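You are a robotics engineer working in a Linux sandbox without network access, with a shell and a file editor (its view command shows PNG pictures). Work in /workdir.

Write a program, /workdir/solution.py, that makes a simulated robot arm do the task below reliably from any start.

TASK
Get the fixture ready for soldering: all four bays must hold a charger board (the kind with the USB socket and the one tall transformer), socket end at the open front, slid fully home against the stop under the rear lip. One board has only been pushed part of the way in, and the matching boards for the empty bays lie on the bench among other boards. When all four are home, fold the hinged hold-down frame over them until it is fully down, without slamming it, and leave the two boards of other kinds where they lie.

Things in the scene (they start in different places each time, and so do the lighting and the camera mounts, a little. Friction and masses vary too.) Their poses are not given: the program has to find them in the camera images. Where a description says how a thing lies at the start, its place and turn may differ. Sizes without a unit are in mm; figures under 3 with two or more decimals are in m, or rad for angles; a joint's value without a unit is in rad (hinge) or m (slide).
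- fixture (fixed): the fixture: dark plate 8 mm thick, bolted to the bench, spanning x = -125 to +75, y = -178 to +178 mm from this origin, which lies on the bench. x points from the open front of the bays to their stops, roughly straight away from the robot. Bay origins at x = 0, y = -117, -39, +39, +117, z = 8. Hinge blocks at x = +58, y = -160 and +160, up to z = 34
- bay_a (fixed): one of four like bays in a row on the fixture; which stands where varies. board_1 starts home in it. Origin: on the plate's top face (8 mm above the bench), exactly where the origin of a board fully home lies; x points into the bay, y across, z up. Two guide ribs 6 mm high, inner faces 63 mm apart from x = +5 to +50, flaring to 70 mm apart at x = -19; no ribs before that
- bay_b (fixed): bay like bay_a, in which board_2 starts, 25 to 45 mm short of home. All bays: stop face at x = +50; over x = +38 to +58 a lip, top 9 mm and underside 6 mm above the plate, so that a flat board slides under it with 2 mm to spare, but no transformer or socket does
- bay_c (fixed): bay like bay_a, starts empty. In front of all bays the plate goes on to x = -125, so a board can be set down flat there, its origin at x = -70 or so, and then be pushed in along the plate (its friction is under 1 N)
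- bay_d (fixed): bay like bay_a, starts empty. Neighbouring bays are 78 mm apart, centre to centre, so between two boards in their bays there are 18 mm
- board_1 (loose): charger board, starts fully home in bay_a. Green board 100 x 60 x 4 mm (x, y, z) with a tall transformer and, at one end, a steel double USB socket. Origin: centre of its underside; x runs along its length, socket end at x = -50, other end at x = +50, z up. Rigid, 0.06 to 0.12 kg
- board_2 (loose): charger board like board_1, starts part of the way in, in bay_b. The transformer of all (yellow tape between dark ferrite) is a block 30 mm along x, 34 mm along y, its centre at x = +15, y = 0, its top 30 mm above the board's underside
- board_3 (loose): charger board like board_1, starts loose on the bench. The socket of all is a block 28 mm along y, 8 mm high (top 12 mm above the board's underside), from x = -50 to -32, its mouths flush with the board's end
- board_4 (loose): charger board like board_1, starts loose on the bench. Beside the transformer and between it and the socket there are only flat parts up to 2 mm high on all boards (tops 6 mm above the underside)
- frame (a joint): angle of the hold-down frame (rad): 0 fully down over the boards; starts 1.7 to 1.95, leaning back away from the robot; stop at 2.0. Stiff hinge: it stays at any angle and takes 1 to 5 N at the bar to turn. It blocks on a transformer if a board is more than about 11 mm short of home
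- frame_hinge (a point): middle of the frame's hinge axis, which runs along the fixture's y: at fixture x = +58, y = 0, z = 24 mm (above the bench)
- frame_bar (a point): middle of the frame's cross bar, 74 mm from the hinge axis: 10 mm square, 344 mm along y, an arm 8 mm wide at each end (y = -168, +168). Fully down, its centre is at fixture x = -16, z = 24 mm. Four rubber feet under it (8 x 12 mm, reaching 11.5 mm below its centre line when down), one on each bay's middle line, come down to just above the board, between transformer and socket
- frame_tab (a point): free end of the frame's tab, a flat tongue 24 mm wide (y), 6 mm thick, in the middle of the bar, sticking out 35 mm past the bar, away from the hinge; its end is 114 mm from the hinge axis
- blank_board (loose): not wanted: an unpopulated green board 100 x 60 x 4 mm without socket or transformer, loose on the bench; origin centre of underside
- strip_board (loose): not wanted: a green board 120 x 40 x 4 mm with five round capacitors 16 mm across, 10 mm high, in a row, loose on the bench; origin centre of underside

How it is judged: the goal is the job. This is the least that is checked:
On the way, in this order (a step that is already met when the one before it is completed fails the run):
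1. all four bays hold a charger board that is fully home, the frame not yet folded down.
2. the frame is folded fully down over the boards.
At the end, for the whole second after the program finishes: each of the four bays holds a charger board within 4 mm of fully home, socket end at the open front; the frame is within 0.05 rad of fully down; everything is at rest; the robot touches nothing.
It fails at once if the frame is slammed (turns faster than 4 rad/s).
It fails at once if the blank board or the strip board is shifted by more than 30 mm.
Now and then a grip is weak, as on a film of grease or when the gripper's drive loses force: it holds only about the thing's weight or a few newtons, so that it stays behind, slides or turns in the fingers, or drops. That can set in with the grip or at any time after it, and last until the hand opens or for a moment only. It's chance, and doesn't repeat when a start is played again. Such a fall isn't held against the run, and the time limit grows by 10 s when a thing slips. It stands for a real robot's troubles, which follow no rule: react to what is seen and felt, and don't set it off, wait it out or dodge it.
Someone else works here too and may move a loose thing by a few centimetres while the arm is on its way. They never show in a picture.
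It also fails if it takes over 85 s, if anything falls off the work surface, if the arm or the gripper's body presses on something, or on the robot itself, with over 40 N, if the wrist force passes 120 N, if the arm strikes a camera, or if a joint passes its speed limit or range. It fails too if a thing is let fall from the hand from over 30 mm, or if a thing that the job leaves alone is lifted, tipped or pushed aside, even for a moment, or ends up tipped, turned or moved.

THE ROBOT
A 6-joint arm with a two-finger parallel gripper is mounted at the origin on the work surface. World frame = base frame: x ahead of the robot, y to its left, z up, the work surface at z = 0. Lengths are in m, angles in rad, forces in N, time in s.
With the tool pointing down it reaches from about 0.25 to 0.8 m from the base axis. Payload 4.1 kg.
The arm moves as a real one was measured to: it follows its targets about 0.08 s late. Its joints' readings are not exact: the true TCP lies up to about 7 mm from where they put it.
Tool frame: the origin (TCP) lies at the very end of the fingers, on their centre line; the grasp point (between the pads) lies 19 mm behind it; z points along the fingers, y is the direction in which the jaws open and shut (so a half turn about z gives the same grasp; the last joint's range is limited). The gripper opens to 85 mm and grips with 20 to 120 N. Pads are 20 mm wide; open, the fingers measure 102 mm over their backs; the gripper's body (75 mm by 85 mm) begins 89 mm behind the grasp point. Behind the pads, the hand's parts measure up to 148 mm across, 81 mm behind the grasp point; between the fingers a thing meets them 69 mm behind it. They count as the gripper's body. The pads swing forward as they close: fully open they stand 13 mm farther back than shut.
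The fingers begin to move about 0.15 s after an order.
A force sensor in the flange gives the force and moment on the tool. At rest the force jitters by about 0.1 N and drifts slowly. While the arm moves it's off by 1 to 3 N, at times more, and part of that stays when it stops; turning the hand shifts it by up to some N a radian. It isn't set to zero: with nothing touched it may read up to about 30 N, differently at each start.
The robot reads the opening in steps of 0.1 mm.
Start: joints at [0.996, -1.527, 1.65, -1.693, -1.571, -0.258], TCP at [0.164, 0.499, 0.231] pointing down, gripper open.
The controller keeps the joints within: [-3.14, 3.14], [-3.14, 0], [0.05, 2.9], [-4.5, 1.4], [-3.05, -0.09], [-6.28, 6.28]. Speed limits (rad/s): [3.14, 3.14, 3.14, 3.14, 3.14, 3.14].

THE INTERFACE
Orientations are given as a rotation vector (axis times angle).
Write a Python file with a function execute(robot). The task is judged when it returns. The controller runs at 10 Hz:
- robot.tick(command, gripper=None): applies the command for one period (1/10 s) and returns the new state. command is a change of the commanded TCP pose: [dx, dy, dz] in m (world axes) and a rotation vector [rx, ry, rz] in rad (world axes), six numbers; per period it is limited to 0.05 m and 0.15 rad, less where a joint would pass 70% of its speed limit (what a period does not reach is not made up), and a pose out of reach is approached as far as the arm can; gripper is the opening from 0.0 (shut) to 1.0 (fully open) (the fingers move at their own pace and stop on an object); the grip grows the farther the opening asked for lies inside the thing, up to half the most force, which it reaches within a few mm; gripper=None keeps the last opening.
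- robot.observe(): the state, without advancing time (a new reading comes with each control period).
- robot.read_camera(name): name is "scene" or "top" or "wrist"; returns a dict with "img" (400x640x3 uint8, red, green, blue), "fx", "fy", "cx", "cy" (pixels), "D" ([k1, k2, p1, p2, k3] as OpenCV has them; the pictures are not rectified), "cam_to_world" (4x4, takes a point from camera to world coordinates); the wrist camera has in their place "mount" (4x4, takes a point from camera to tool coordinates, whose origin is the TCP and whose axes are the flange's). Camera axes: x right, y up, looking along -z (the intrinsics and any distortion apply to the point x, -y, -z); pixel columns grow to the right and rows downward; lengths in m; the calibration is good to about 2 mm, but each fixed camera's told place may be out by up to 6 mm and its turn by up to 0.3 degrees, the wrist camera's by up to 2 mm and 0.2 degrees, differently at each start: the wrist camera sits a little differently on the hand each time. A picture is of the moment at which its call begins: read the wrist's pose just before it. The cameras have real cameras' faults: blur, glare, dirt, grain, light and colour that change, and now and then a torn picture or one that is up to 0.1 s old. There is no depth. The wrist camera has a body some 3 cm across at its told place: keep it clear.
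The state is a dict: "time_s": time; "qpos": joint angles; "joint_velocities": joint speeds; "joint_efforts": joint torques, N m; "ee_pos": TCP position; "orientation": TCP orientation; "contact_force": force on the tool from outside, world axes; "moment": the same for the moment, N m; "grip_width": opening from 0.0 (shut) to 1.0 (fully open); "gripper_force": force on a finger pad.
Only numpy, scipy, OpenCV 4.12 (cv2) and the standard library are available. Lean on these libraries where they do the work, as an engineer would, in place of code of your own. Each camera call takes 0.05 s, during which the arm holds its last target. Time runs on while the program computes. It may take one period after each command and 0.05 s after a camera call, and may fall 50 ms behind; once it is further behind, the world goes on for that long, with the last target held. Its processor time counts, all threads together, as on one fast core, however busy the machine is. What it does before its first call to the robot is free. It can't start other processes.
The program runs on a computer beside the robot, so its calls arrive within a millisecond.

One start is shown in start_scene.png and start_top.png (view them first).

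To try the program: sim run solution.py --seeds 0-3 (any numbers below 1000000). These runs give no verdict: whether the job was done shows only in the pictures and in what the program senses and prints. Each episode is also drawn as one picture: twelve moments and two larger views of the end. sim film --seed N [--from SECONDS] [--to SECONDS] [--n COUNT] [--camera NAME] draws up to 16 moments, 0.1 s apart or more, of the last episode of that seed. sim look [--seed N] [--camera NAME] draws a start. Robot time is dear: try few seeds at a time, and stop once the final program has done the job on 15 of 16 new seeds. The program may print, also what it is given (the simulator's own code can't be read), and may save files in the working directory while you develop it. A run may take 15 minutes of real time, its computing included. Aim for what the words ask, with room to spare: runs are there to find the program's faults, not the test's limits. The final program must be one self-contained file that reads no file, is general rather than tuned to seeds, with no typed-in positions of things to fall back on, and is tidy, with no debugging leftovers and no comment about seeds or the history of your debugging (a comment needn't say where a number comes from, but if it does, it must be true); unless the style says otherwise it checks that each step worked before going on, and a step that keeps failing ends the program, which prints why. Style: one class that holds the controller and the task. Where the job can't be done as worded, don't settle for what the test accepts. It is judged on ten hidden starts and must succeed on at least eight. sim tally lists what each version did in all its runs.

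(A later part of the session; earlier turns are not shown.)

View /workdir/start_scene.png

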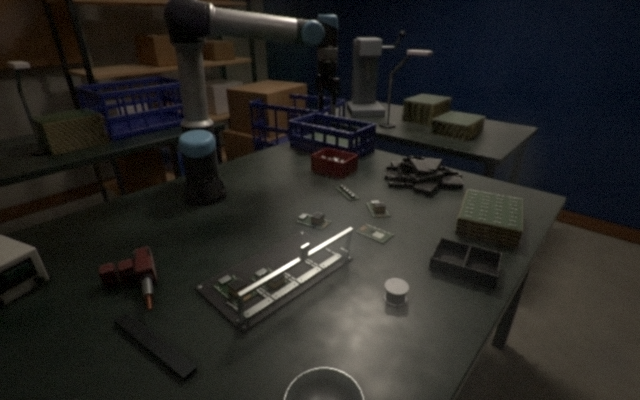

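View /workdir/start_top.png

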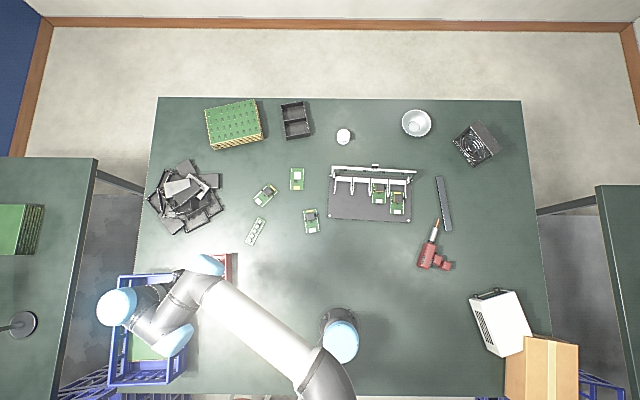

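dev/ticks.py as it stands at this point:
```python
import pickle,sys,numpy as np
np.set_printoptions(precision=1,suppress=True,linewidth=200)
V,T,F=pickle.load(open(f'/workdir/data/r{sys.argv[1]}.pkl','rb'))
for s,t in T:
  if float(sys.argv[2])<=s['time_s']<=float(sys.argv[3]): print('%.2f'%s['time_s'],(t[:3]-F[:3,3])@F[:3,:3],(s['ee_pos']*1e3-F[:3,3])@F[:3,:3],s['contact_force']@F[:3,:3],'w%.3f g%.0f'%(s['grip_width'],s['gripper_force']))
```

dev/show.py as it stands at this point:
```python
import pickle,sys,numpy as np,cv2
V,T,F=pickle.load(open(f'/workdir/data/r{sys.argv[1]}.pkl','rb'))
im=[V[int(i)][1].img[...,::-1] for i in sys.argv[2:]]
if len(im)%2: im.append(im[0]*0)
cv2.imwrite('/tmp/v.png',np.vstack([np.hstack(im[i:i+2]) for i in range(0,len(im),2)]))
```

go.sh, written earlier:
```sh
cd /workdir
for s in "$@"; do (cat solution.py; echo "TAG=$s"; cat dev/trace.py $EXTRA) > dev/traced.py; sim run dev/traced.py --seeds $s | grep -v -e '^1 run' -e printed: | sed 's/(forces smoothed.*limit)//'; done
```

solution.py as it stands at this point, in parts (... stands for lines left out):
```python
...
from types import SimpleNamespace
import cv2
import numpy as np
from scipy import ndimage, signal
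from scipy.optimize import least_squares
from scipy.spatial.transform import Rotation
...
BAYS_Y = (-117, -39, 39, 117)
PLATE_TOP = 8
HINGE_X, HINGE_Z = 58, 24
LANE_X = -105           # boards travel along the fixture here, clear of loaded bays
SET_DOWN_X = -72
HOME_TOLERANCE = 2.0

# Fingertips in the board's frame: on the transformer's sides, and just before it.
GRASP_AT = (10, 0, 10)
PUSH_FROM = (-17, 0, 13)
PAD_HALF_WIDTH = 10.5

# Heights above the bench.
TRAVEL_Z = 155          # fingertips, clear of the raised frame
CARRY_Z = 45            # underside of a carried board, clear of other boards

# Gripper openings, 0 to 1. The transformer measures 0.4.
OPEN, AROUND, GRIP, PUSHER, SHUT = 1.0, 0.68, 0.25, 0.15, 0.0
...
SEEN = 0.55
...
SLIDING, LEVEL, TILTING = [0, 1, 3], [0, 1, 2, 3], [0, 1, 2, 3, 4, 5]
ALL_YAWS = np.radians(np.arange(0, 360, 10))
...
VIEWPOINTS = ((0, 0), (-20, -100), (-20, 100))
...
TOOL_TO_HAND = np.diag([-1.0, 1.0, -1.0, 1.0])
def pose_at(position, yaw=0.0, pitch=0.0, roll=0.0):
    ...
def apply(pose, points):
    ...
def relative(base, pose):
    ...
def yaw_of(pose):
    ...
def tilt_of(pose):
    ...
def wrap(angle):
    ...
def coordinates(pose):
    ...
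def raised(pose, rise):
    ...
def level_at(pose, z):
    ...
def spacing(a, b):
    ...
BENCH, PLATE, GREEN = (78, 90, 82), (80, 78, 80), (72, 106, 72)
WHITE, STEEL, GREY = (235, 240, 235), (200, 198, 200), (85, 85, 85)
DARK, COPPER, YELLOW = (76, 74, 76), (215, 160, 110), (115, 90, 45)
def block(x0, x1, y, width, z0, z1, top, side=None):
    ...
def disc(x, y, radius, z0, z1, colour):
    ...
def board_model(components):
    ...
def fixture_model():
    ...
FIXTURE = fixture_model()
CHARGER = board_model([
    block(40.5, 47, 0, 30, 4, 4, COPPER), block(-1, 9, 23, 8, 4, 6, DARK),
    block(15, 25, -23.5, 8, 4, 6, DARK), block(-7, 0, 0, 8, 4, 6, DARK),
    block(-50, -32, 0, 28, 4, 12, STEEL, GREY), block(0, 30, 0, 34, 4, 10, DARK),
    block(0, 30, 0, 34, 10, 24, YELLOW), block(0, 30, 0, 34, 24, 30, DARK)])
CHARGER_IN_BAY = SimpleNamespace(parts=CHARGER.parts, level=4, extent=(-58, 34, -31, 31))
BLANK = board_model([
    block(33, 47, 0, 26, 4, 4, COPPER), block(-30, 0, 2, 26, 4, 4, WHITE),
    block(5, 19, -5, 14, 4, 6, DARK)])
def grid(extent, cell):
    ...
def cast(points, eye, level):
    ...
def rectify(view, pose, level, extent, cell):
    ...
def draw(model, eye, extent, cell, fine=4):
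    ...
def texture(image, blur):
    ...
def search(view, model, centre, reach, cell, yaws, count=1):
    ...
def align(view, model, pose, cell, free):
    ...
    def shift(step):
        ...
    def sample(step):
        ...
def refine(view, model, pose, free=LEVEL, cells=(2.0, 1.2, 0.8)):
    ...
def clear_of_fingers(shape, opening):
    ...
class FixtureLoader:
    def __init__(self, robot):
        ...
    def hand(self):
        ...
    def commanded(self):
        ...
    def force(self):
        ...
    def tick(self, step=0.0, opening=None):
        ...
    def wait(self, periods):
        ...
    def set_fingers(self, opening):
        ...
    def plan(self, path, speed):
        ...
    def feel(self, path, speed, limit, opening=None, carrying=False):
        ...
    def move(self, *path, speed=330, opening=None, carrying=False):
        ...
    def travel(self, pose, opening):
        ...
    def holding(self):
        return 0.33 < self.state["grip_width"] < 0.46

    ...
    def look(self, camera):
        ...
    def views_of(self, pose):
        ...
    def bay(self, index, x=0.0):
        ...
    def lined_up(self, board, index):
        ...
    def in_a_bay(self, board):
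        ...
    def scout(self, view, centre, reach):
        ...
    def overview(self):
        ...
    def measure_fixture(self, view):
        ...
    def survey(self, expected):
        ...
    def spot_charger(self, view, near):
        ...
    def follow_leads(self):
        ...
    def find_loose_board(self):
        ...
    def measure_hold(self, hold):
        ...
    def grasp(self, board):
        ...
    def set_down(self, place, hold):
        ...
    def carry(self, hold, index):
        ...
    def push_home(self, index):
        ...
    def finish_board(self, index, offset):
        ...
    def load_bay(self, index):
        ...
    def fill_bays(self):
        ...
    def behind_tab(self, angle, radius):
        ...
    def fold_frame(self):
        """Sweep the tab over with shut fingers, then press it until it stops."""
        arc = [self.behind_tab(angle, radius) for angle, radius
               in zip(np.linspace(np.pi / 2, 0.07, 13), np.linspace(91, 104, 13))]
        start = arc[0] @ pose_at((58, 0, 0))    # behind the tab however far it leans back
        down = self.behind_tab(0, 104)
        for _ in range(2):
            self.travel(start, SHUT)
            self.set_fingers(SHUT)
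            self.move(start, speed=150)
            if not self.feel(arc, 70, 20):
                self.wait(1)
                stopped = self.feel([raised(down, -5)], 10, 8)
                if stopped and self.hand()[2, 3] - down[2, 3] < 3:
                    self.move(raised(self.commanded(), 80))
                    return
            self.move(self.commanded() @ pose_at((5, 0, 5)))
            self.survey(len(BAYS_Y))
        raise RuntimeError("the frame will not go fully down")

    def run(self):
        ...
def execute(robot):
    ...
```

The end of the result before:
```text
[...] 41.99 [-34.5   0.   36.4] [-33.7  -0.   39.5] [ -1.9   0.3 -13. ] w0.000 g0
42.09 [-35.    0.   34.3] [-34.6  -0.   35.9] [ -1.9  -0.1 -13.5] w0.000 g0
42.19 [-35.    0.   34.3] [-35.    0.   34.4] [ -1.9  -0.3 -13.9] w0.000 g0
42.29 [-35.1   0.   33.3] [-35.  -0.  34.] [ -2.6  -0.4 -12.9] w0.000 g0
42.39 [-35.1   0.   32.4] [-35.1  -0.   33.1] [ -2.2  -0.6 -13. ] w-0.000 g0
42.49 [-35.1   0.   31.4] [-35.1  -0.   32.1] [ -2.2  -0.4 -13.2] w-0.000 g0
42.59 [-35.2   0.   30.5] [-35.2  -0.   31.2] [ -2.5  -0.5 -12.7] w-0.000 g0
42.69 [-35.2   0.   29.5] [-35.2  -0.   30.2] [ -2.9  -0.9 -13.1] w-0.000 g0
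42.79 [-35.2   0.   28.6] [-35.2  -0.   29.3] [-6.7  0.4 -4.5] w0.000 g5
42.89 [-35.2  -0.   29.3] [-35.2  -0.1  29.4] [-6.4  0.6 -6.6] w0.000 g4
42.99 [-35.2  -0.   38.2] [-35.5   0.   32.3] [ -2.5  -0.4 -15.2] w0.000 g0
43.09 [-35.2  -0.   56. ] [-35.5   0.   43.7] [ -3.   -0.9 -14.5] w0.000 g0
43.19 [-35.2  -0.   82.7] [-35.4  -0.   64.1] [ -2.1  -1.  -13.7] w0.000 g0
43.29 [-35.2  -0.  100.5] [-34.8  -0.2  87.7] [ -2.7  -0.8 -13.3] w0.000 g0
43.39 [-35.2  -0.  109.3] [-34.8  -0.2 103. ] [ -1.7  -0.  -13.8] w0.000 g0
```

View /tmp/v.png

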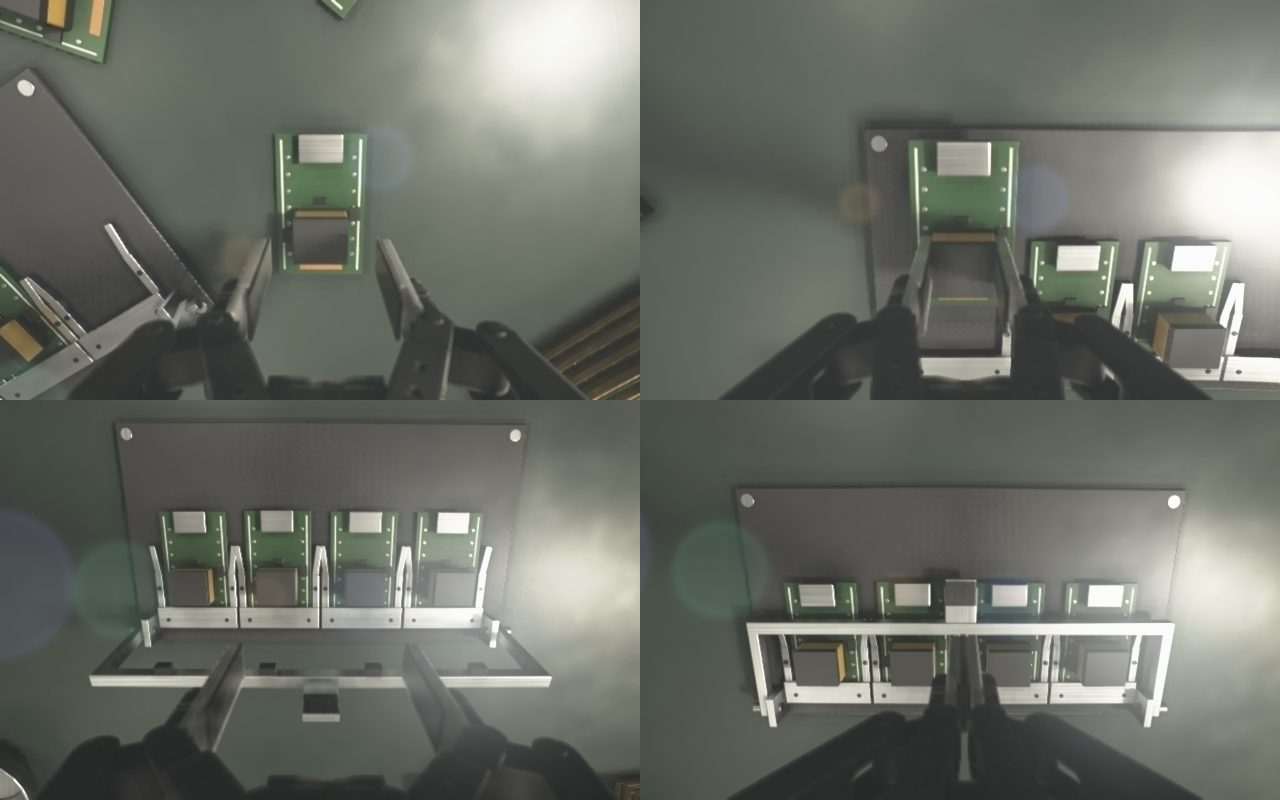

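```bash
cd /workdir; sed -i 's/np.linspace(91, 104, 13)/np.linspace(91, 108, 13)/; s/behind_tab(0, 104)/behind_tab(0, 108)/; s/down\[2, 3\] < 3:/down[2, 3] < 5:/; s/^PAD_HALF_WIDTH = 10.5/PAD_HALF_WIDTH = 11/; s/return 0.33 < self/return 0.3 < self/' solution.py; bash dev/go.sh 5 9 11 21 25; grep -h -E 'feel v (9|12|10) ' data/log{5,9,11,21,25}.txt
```

```text
seed 5: ran (52.89 s, 2.04 s of it while the program computed)
  peaks : {'wrist_N': 28.93, 'joint_speed': 0.53}
    the board was missed or slipped; looking for it again
    done: four boards are home and the frame is down
     44.8 SURVEY 0:(-0.8 -0.2 0.0|-0.3 0.0 0.0) 1:(-0.7 -0.4 0.0|-0.3 0.0 0.0) 2:(-0.5 -0.0 0.0|0.0 0.0 0.0) 3:(-0.9 -0.1 0.0|0.0 0.0 0.0) w1.000 g0
     50.7   feel v 10 lim 8 True at (-38.6 -0.1 30.2|0.0 -0.0 -0.0) peak 27.6
seed 5 drawn, picture: /workdir/pics/film_26_5.png
seed 9: ran (48.13 s, 1.73 s of it while the program computed)
  peaks : {'wrist_N': 18.33, 'joint_speed': 0.52}; upsets: ['board_3 was moved 22 mm at 9.5 s']
    done: four boards are home and the frame is down
     39.9 SURVEY 0:(-0.6 -0.4 0.0|-0.3 0.0 0.0) 1:(-0.5 -0.3 0.0|-0.3 0.0 0.0) 2:(-0.5 -0.2 0.0|0.1 0.0 0.0) 3:(-0.9 0.8 0.0|0.1 0.0 0.0) w1.000 g0
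     46.0   feel v 10 lim 8 True at (-38.7 -0.1 28.7|0.0 -0.0 -0.0) peak 12.7
seed 9 drawn, picture: /workdir/pics/film_27_9.png
seed 11: ran (47.81 s, 1.81 s of it while the program computed)
  peaks : {'wrist_N': 30.62, 'joint_speed': 0.51}
    done: four boards are home and the frame is down
     39.7 SURVEY 0:(-0.8 0.4 0.0|0.0 0.0 0.0) 1:(-0.8 -0.1 0.0|0.1 0.0 0.0) 2:(-1.6 0.3 0.0|0.5 0.0 0.0) 3:(-0.9 0.2 0.0|0.4 0.0 0.0) w1.000 g0
     45.7   feel v 10 lim 8 True at (-38.7 -0.1 29.9|0.0 -0.0 -0.0) peak 27.9
seed 11 drawn, picture: /workdir/pics/film_28_11.png
seed 21: ran (48.06 s, 1.76 s of it while the program computed)
  peaks : {'wrist_N': 19.75, 'joint_speed': 0.47}
    done: four boards are home and the frame is down
     39.8 SURVEY 0:(-0.9 0.3 0.0|-0.3 0.0 0.0) 1:(-0.8 0.2 0.0|-0.2 0.0 0.0) 2:(-1.5 -0.6 0.0|0.3 0.0 0.0) 3:(-0.7 0.3 0.0|-0.0 0.0 0.0) w1.000 g0
     45.9   feel v 10 lim 8 True at (-38.7 -0.0 28.7|0.0 -0.0 -0.0) peak 17.4
seed 21 drawn, picture: /workdir/pics/film_29_21.png
seed 25: ran (48.35 s, 1.75 s of it while the program computed)
  peaks : {'wrist_N': 22.8, 'joint_speed': 0.5}
    done: four boards are home and the frame is down
     40.1 SURVEY 0:(-1.2 -0.3 0.0|0.1 0.0 0.0) 1:(-0.6 -0.8 0.0|-0.0 0.0 0.0) 2:(-0.5 0.1 0.0|0.2 0.0 0.0) 3:(-0.5 -0.8 0.0|0.3 0.0 0.0) w1.000 g0
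     46.2   feel v 10 lim 8 True at (-38.7 -0.1 29.2|0.0 -0.0 -0.0) peak 22.5
seed 25 drawn, picture: /workdir/pics/film_30_25.png
  6.8   feel v 9 lim 4 True at (-9.5 -39.1 21.0|-0.0 0.1 -0.0) peak 12.9
 23.3   feel v 12 lim 3 True at (-61.6 -118.2 20.6|0.2 -0.1 -0.1) peak 10.2
 27.3   feel v 9 lim 4 True at (-10.1 -117.1 21.0|-0.0 0.1 -0.0) peak 8.5
 39.2   feel v 12 lim 3 True at (-60.9 37.9 19.3|0.2 -0.1 -0.1) peak 20.8
 43.3   feel v 9 lim 4 True at (-9.7 38.9 21.0|-0.0 0.1 -0.0) peak 17.4
 50.7   feel v 10 lim 8 True at (-38.6 -0.1 30.2|0.0 -0.0 -0.0) peak 27.6
  6.8   feel v 9 lim 4 True at (-10.8 -39.1 21.0|-0.0 0.1 -0.0) peak 5.1
 18.3   feel v 12 lim 3 True at (-61.3 -118.7 19.4|-0.1 -0.1 -0.1) peak 18.8
 22.2   feel v 9 lim 4 True at (-11.3 -117.1 21.0|-0.0 0.1 0.0) peak 11.4
 34.5   feel v 12 lim 3 True at (-61.1 37.2 19.5|-0.1 -0.1 -0.1) peak 18.5
 38.4   feel v 9 lim 4 True at (-10.6 38.9 21.0|-0.0 0.1 -0.0) peak 17.1
 46.0   feel v 10 lim 8 True at (-38.7 -0.1 28.7|0.0 -0.0 -0.0) peak 12.7
  6.7   feel v 9 lim 4 True at (-12.8 -39.1 20.9|-0.0 0.1 -0.0) peak 13.3
 19.5   feel v 12 lim 3 True at (-60.7 -118.7 19.4|-0.2 -0.1 -0.1) peak 22.9
 23.1   feel v 9 lim 4 True at (-12.8 -117.1 21.0|-0.0 0.1 -0.0) peak 12.8
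 34.4   feel v 12 lim 3 True at (-60.5 115.7 19.9|-0.2 -0.2 -0.0) peak 19.8
 38.0   feel v 9 lim 4 True at (-12.7 117.0 20.9|0.0 0.1 -0.0) peak 12.9
 45.7   feel v 10 lim 8 True at (-38.7 -0.1 29.9|0.0 -0.0 -0.0) peak 27.9
  6.9   feel v 9 lim 4 True at (-10.5 117.0 21.0|0.0 0.1 -0.0) peak 16.8
 18.9   feel v 12 lim 3 True at (-60.9 -118.2 19.7|-0.0 -0.1 -0.1) peak 19.8
 22.8   feel v 9 lim 4 True at (-10.8 -117.0 21.0|-0.0 0.1 -0.0) peak 7.3
 34.5   feel v 12 lim 3 True at (-61.0 -39.7 20.1|-0.2 -0.1 -0.0) peak 18.8
 38.3   feel v 9 lim 4 True at (-10.8 -39.0 21.0|0.0 0.1 -0.0) peak 5.7
 45.9   feel v 10 lim 8 True at (-38.7 -0.0 28.7|0.0 -0.0 -0.0) peak 17.4
  7.0   feel v 9 lim 4 True at (-11.2 38.9 21.0|-0.0 0.1 -0.0) peak 12.4
 19.4   feel v 12 lim 3 True at (-61.6 -38.3 19.7|-0.1 -0.1 -0.0) peak 8.5
 23.2   feel v 9 lim 4 True at (-12.1 -39.1 21.0|-0.0 0.1 -0.0) peak 10.9
 34.6   feel v 12 lim 3 True at (-61.4 117.7 19.4|-0.2 -0.1 -0.1) peak 19.7
 38.4   feel v 9 lim 4 True at (-11.2 116.9 21.0|-0.0 0.1 -0.0) peak 13.8
 46.2   feel v 10 lim 8 True at (-38.7 -0.1 29.2|0.0 -0.0 -0.0) peak 22.5
```

```bash
cd /workdir; sed -n 18,52p data/log5.txt; for s in 5 9 11 21 25; do echo $s $(grep refine data/log$s.txt | awk '{printf "%s:%s ",substr($4,1,1),$5}'); done; python3 dev/ticks.py 5 49.5 51; python3 dev/show.py 5 3 4 5 6 7 -1
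```

View /tmp/v.png

```text
 10.2     refine v3 chg 0.77 (562.4 342.6 4.9|-27.3 0.0 0.0)
 10.2     refine v3 chg 0.77 (562.3 342.6 5.1|-27.4 -0.0 0.1)
 10.2 FIND_LOOSE_BOARD (562.4 342.6 4.9|-27.3 0.0 0.0) w1.000 g0
 11.3     refine v4 chg 0.84 (561.9 342.1 4.1|-27.4 0.0 0.0)
 11.3     refine v4 chg 0.84 (561.7 342.2 4.2|-27.4 0.2 0.1)
 12.5   feel v 45 lim 8 False at (7.1 366.3 15.1|-29.0 -0.0 0.0) peak 1.8
 13.1     refine v5 chg 0.87 (562.4 343.0 4.0|-27.4 -0.0 0.0)
 13.1     refine v5 chg 0.88 (562.4 343.0 4.1|-27.4 -0.0 0.8)
 13.1 MEASURE_HOLD (-10.2 0.8 -10.5|0.0 0.0 0.0) w0.389 g16
 13.1 GRASP (-10.2 0.8 -10.5|0.0 0.0 0.0) w0.389 g16
 13.8 CARRY False w0.250 g0
 15.3     refine v6 chg 0.78 (562.3 342.1 5.1|-27.6 0.0 0.0)
 15.3     refine v6 chg 0.78 (562.4 342.1 4.8|-27.6 0.5 0.5)
 15.3 FIND_LOOSE_BOARD (562.3 342.1 5.1|-27.6 0.0 0.0) w1.000 g0
 16.4     refine v7 chg 0.84 (561.8 341.7 4.0|-27.6 0.0 0.0)
 16.4     refine v7 chg 0.84 (561.6 341.9 4.2|-27.6 0.2 0.3)
 17.5   feel v 45 lim 8 False at (6.9 365.8 15.0|-29.2 0.0 -0.0) peak 1.0
 18.1     refine v8 chg 0.88 (562.3 342.8 3.7|-27.5 -0.1 0.1)
 18.1     refine v8 chg 0.87 (562.3 342.9 3.6|-27.5 0.2 0.9)
 18.1 MEASURE_HOLD (-10.3 0.9 -10.8|0.1 0.0 0.0) w0.354 g61
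 18.1 GRASP (-10.3 0.9 -10.8|0.1 0.0 0.0) w0.354 g61
 19.0     refine v9 chg 0.86 (562.0 342.7 47.8|-27.6 -0.0 0.0)
 19.0     refine v9 chg 0.87 (561.8 342.8 48.3|-27.6 0.6 0.6)
 19.0 MEASURE_HOLD (-10.3 0.9 -11.1|0.0 0.0 0.0) w0.354 g61
 21.7     refine v10 chg 0.90 (504.9 -146.8 38.4|1.4 0.0 0.0)
 21.7     refine v10 chg 0.90 (504.9 -146.9 38.5|1.5 0.3 -1.0)
 21.7 MEASURE_HOLD (-9.9 0.9 -11.3|-0.2 0.0 0.0) w0.354 g61
 22.7   feel v 60 lim 6 False at (-62.2 -117.8 25.3|0.2 0.0 0.0) peak 1.0
 23.3   feel v 12 lim 3 True at (-61.6 -118.2 20.6|0.2 -0.1 -0.1) peak 10.2
 23.7 CARRY True w0.680 g0
 23.7     refine v11 chg 0.83 (505.8 -147.9 9.8|1.8 0.0 0.0)
 26.3   feel v 60 lim 10 False at (-17.4 -117.0 21.0|0.0 -0.0 -0.0) peak 1.5
 27.3   feel v 9 lim 4 True at (-10.1 -117.1 21.0|-0.0 0.1 -0.0) peak 8.5
 27.5 PUSH_HOME None w0.150 g0
 29.0     refine v12 FIX 0.76 (574.0 -28.6 1.9|1.6 0.0 0.0)
5 F:0.79 b:0.17 b:0.77 b:0.19 b:0.75 F:0.76 b:0.16 b:0.78 b:0.21 b:0.76 c:0.77 c:0.77 c:0.84 c:0.84 c:0.87 c:0.88 c:0.78 c:0.78 c:0.84 c:0.84 c:0.88 c:0.87 c:0.86 c:0.87 c:0.90 c:0.90 c:0.83 F:0.76 b:0.79 b:0.78 b:0.21 b:0.76 c:0.75 c:0.76 c:0.83 c:0.84 c:0.88 c:0.88 c:0.88 c:0.88 c:0.89 c:0.89 c:0.83 F:0.73 b:0.78 b:0.78 b:0.79 b:0.76
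9 F:0.79 b:0.15 b:0.75 b:0.20 b:0.73 F:0.78 b:0.15 b:0.76 b:0.18 b:0.73 c:0.77 c:0.78 c:0.85 c:0.85 c:0.88 c:0.89 c:0.89 c:0.89 c:0.89 c:0.89 c:0.82 F:0.75 b:0.77 b:0.75 b:0.19 b:0.73 c:0.79 c:0.80 c:0.85 c:0.85 c:0.90 c:0.90 c:0.90 c:0.90 c:0.89 c:0.88 c:0.81 F:0.73 b:0.77 b:0.75 b:0.77 b:0.74
11 F:0.76 b:0.14 b:0.78 b:0.80 b:0.10 F:0.75 b:0.17 b:0.78 b:0.79 b:0.13 c:0.81 c:0.81 c:0.87 c:0.87 c:0.89 c:0.89 c:0.89 c:0.89 c:0.89 c:0.89 c:0.83 F:0.72 b:0.77 b:0.77 b:0.79 b:0.15 c:0.80 c:0.81 c:0.87 c:0.87 c:0.89 c:0.89 c:0.89 c:0.89 c:0.88 c:0.88 c:0.79 F:0.69 b:0.78 b:0.78 b:0.78 b:0.80
21 F:0.78 b:0.18 b:0.16 b:0.73 b:0.66 F:0.76 b:0.18 b:0.19 b:0.71 b:0.62 c:0.75 c:0.76 c:0.81 c:0.82 c:0.86 c:0.86 c:0.86 c:0.86 c:0.88 c:0.88 c:0.82 F:0.74 b:0.73 b:0.20 b:0.71 b:0.62 c:0.72 c:0.73 c:0.69 c:0.69 c:0.76 c:0.77 c:0.76 c:0.77 c:0.88 c:0.87 c:0.82 F:0.72 b:0.74 b:0.74 b:0.71 b:0.62
25 F:0.79 b:0.72 b:0.17 b:0.74 b:0.13 F:0.80 b:0.70 b:0.17 b:0.72 b:0.15 c:0.77 c:0.78 c:0.83 c:0.84 c:0.88 c:0.87 c:0.88 c:0.88 c:0.86 c:0.86 c:0.80 F:0.78 b:0.70 b:0.72 b:0.73 b:0.12 c:0.76 c:0.76 c:0.83 c:0.83 c:0.88 c:0.87 c:0.88 c:0.87 c:0.87 c:0.88 c:0.80 F:0.77 b:0.70 b:0.72 b:0.74 b:0.71
49.54 [-32.4   0.   53.8] [-30.3  -0.   58.1] [  1.3 -18.   -1.7] w0.000 g0
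49.64 [-34.7   0.   47.5] [-32.9  -0.   52. ] [  0.4 -16.6  -1.4] w0.000 g0
49.74 [-36.8   0.   41.1] [-35.2  -0.   45.6] [  0.9 -17.8  -0.2] w0.000 g0
49.84 [-37.9   0.   36.7] [-37.   -0.   39.9] [  0.1 -18.4  -1.3] w0.000 g0
49.94 [-38.5   0.   34.5] [-38.1  -0.   36.2] [  1.2 -17.9  -1. ] w0.000 g0
50.04 [-38.5   0.   34.5] [-38.5   0.   34.7] [  0.3 -18.1  -1.6] w0.000 g0
50.14 [-38.6   0.   33.6] [-38.5  -0.   34.2] [  0.1 -17.9  -1.4] w0.000 g0
50.24 [-38.6   0.   32.6] [-38.6  -0.   33.3] [ -0.4 -17.7  -1. ] w-0.000 g0
50.34 [-38.6   0.   31.7] [-38.6  -0.   32.3] [ -0.2 -17.6  -1.4] w-0.000 g0
50.44 [-38.7   0.   30.7] [-38.7  -0.   31.4] [ -0.1 -17.2  -1. ] w-0.000 g0
50.54 [-38.7   0.   29.7] [-38.7  -0.   30.4] [ -1.2 -17.2   1.8] w0.000 g2
50.64 [-38.7   0.   28.8] [-38.6  -0.1  30.1] [-11.7 -14.7  23. ] w0.000 g13
50.74 [-38.6  -0.1  30.1] [-38.6  -0.1  30.2] [ -8.3 -15.3  12.9] w0.000 g8
50.84 [-38.6  -0.1  39. ] [-38.8  -0.   33.2] [  1.3 -17.6  -2.7] w0.000 g0
50.94 [-38.6  -0.1  56.8] [-38.9  -0.   44.5] [  0.5 -17.4  -3.8] w0.000 g0
```

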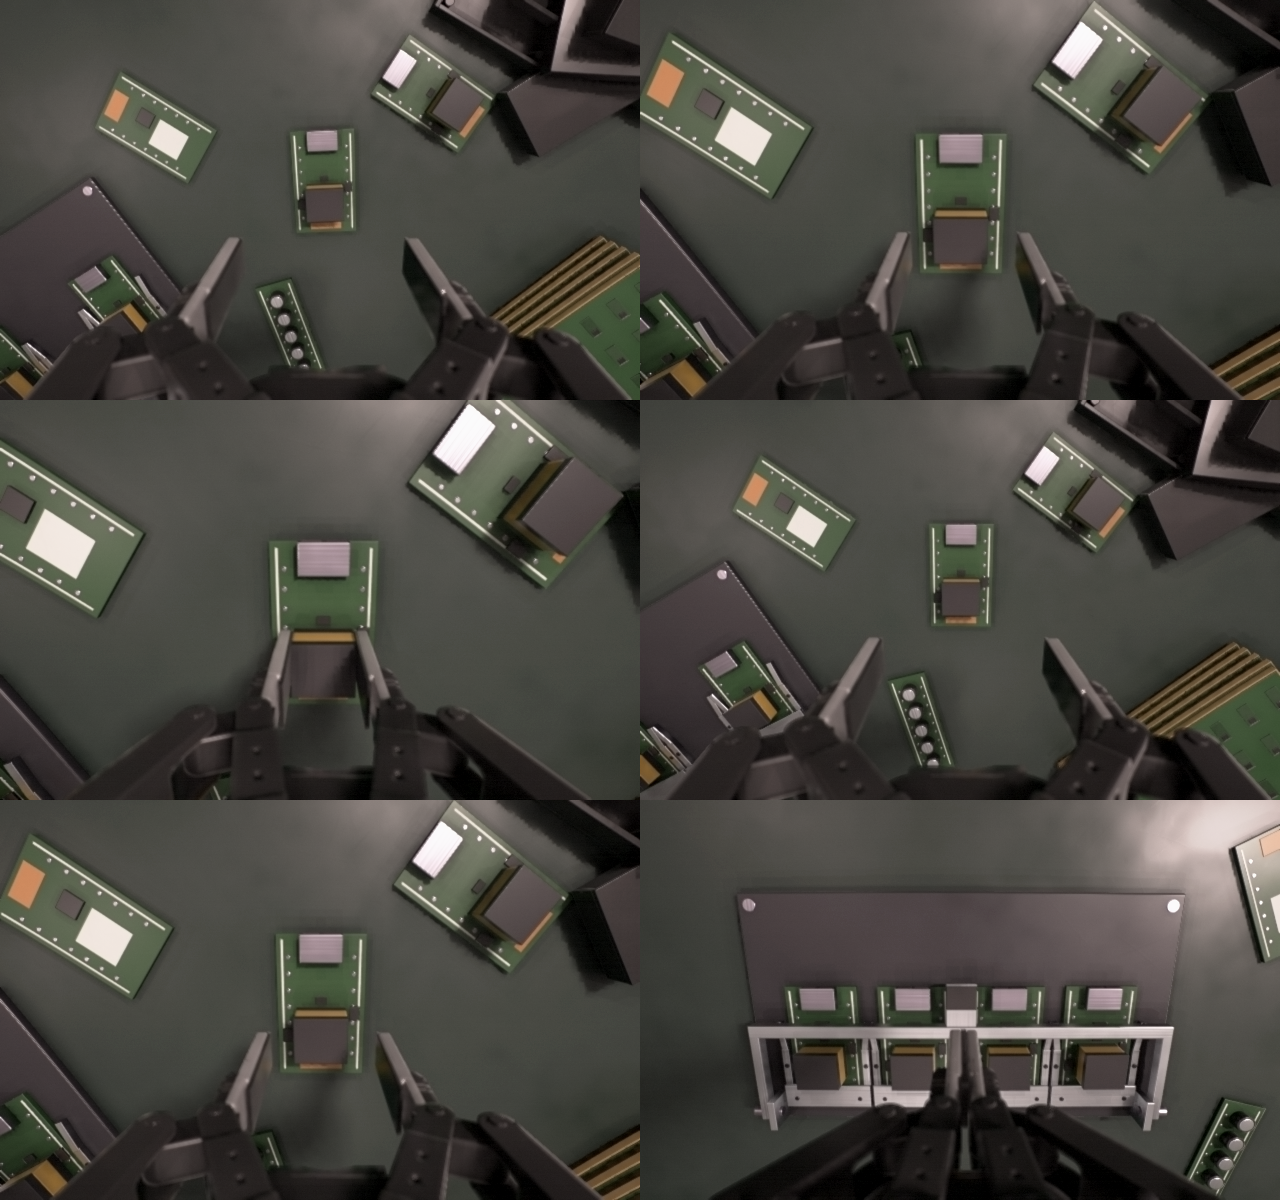

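```bash
cd /workdir; cat > dev/endcheck.py <<'E'
import sys,pickle;sys.path.insert(0,'/workdir')
from solution import *
FR=SimpleNamespace(parts=[block(-21,58,y,8,19,29,STEEL,GREY) for y in(-168,168)]+[block(-21,-11,0,344,19,29,STEEL,GREY)],level=29,extent=(-30,10,-182,182))
AP=SimpleNamespace(parts=FIXTURE.parts,level=14,extent=(-135,-60,-188,188))
for s in sys.argv[1:]:
    V,T,F=pickle.load(open(f'/workdir/data/r{s}.pkl','rb'));v=V[-1][1]
    a,pa=refine(v,AP,F,cells=(1.5,.8));b,pb=refine(v,FR,F,cells=(1.5,.8))
    print(s,'apron %.2f bar %.2f'%(a,b),'bar above fully-down: %.1f mm vs apron, %.1f vs survey'%(relative(pa,pb)[2,3],relative(F,pb)[2,3]))
E
python3 dev/endcheck.py 2 5 9 11 21 25; python3 - <<'E'
import pickle
from solution import *
ex=(-60,70,-165,0);A=[];B=[]
for s in (2,5,9,11,21,25):
    V,T,F=pickle.load(open(f'data/r{s}.pkl','rb'));v=V[-2][1]
    A.append(rectify(v,F,14,ex,.2)[0]);B.append(draw(FIXTURE,relative(F,v.pose)[:3,3],ex,.2,1)[0])
a=np.uint8(np.mean(A,0));e=cv2.Canny(np.ascontiguousarray(B[0]),100,200);b=a.copy();b[e>0]=(255,0,0)
cv2.imwrite('/tmp/f.png',np.hstack([a,b])[...,::-1])
E
```

View /tmp/f.png

```text
2 apron 0.06 bar 0.89 bar above fully-down: 1.3 mm vs apron, 0.9 vs survey
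5 apron 0.27 bar 0.85 bar above fully-down: 1.6 mm vs apron, 1.2 vs survey
9 apron 0.30 bar 0.88 bar above fully-down: 3.2 mm vs apron, 1.0 vs survey
11 apron 0.37 bar 0.85 bar above fully-down: 4.5 mm vs apron, 1.3 vs survey
21 apron 0.06 bar 0.83 bar above fully-down: 3.3 mm vs apron, 0.8 vs survey
25 apron 0.28 bar 0.86 bar above fully-down: 2.3 mm vs apron, 1.0 vs survey
```

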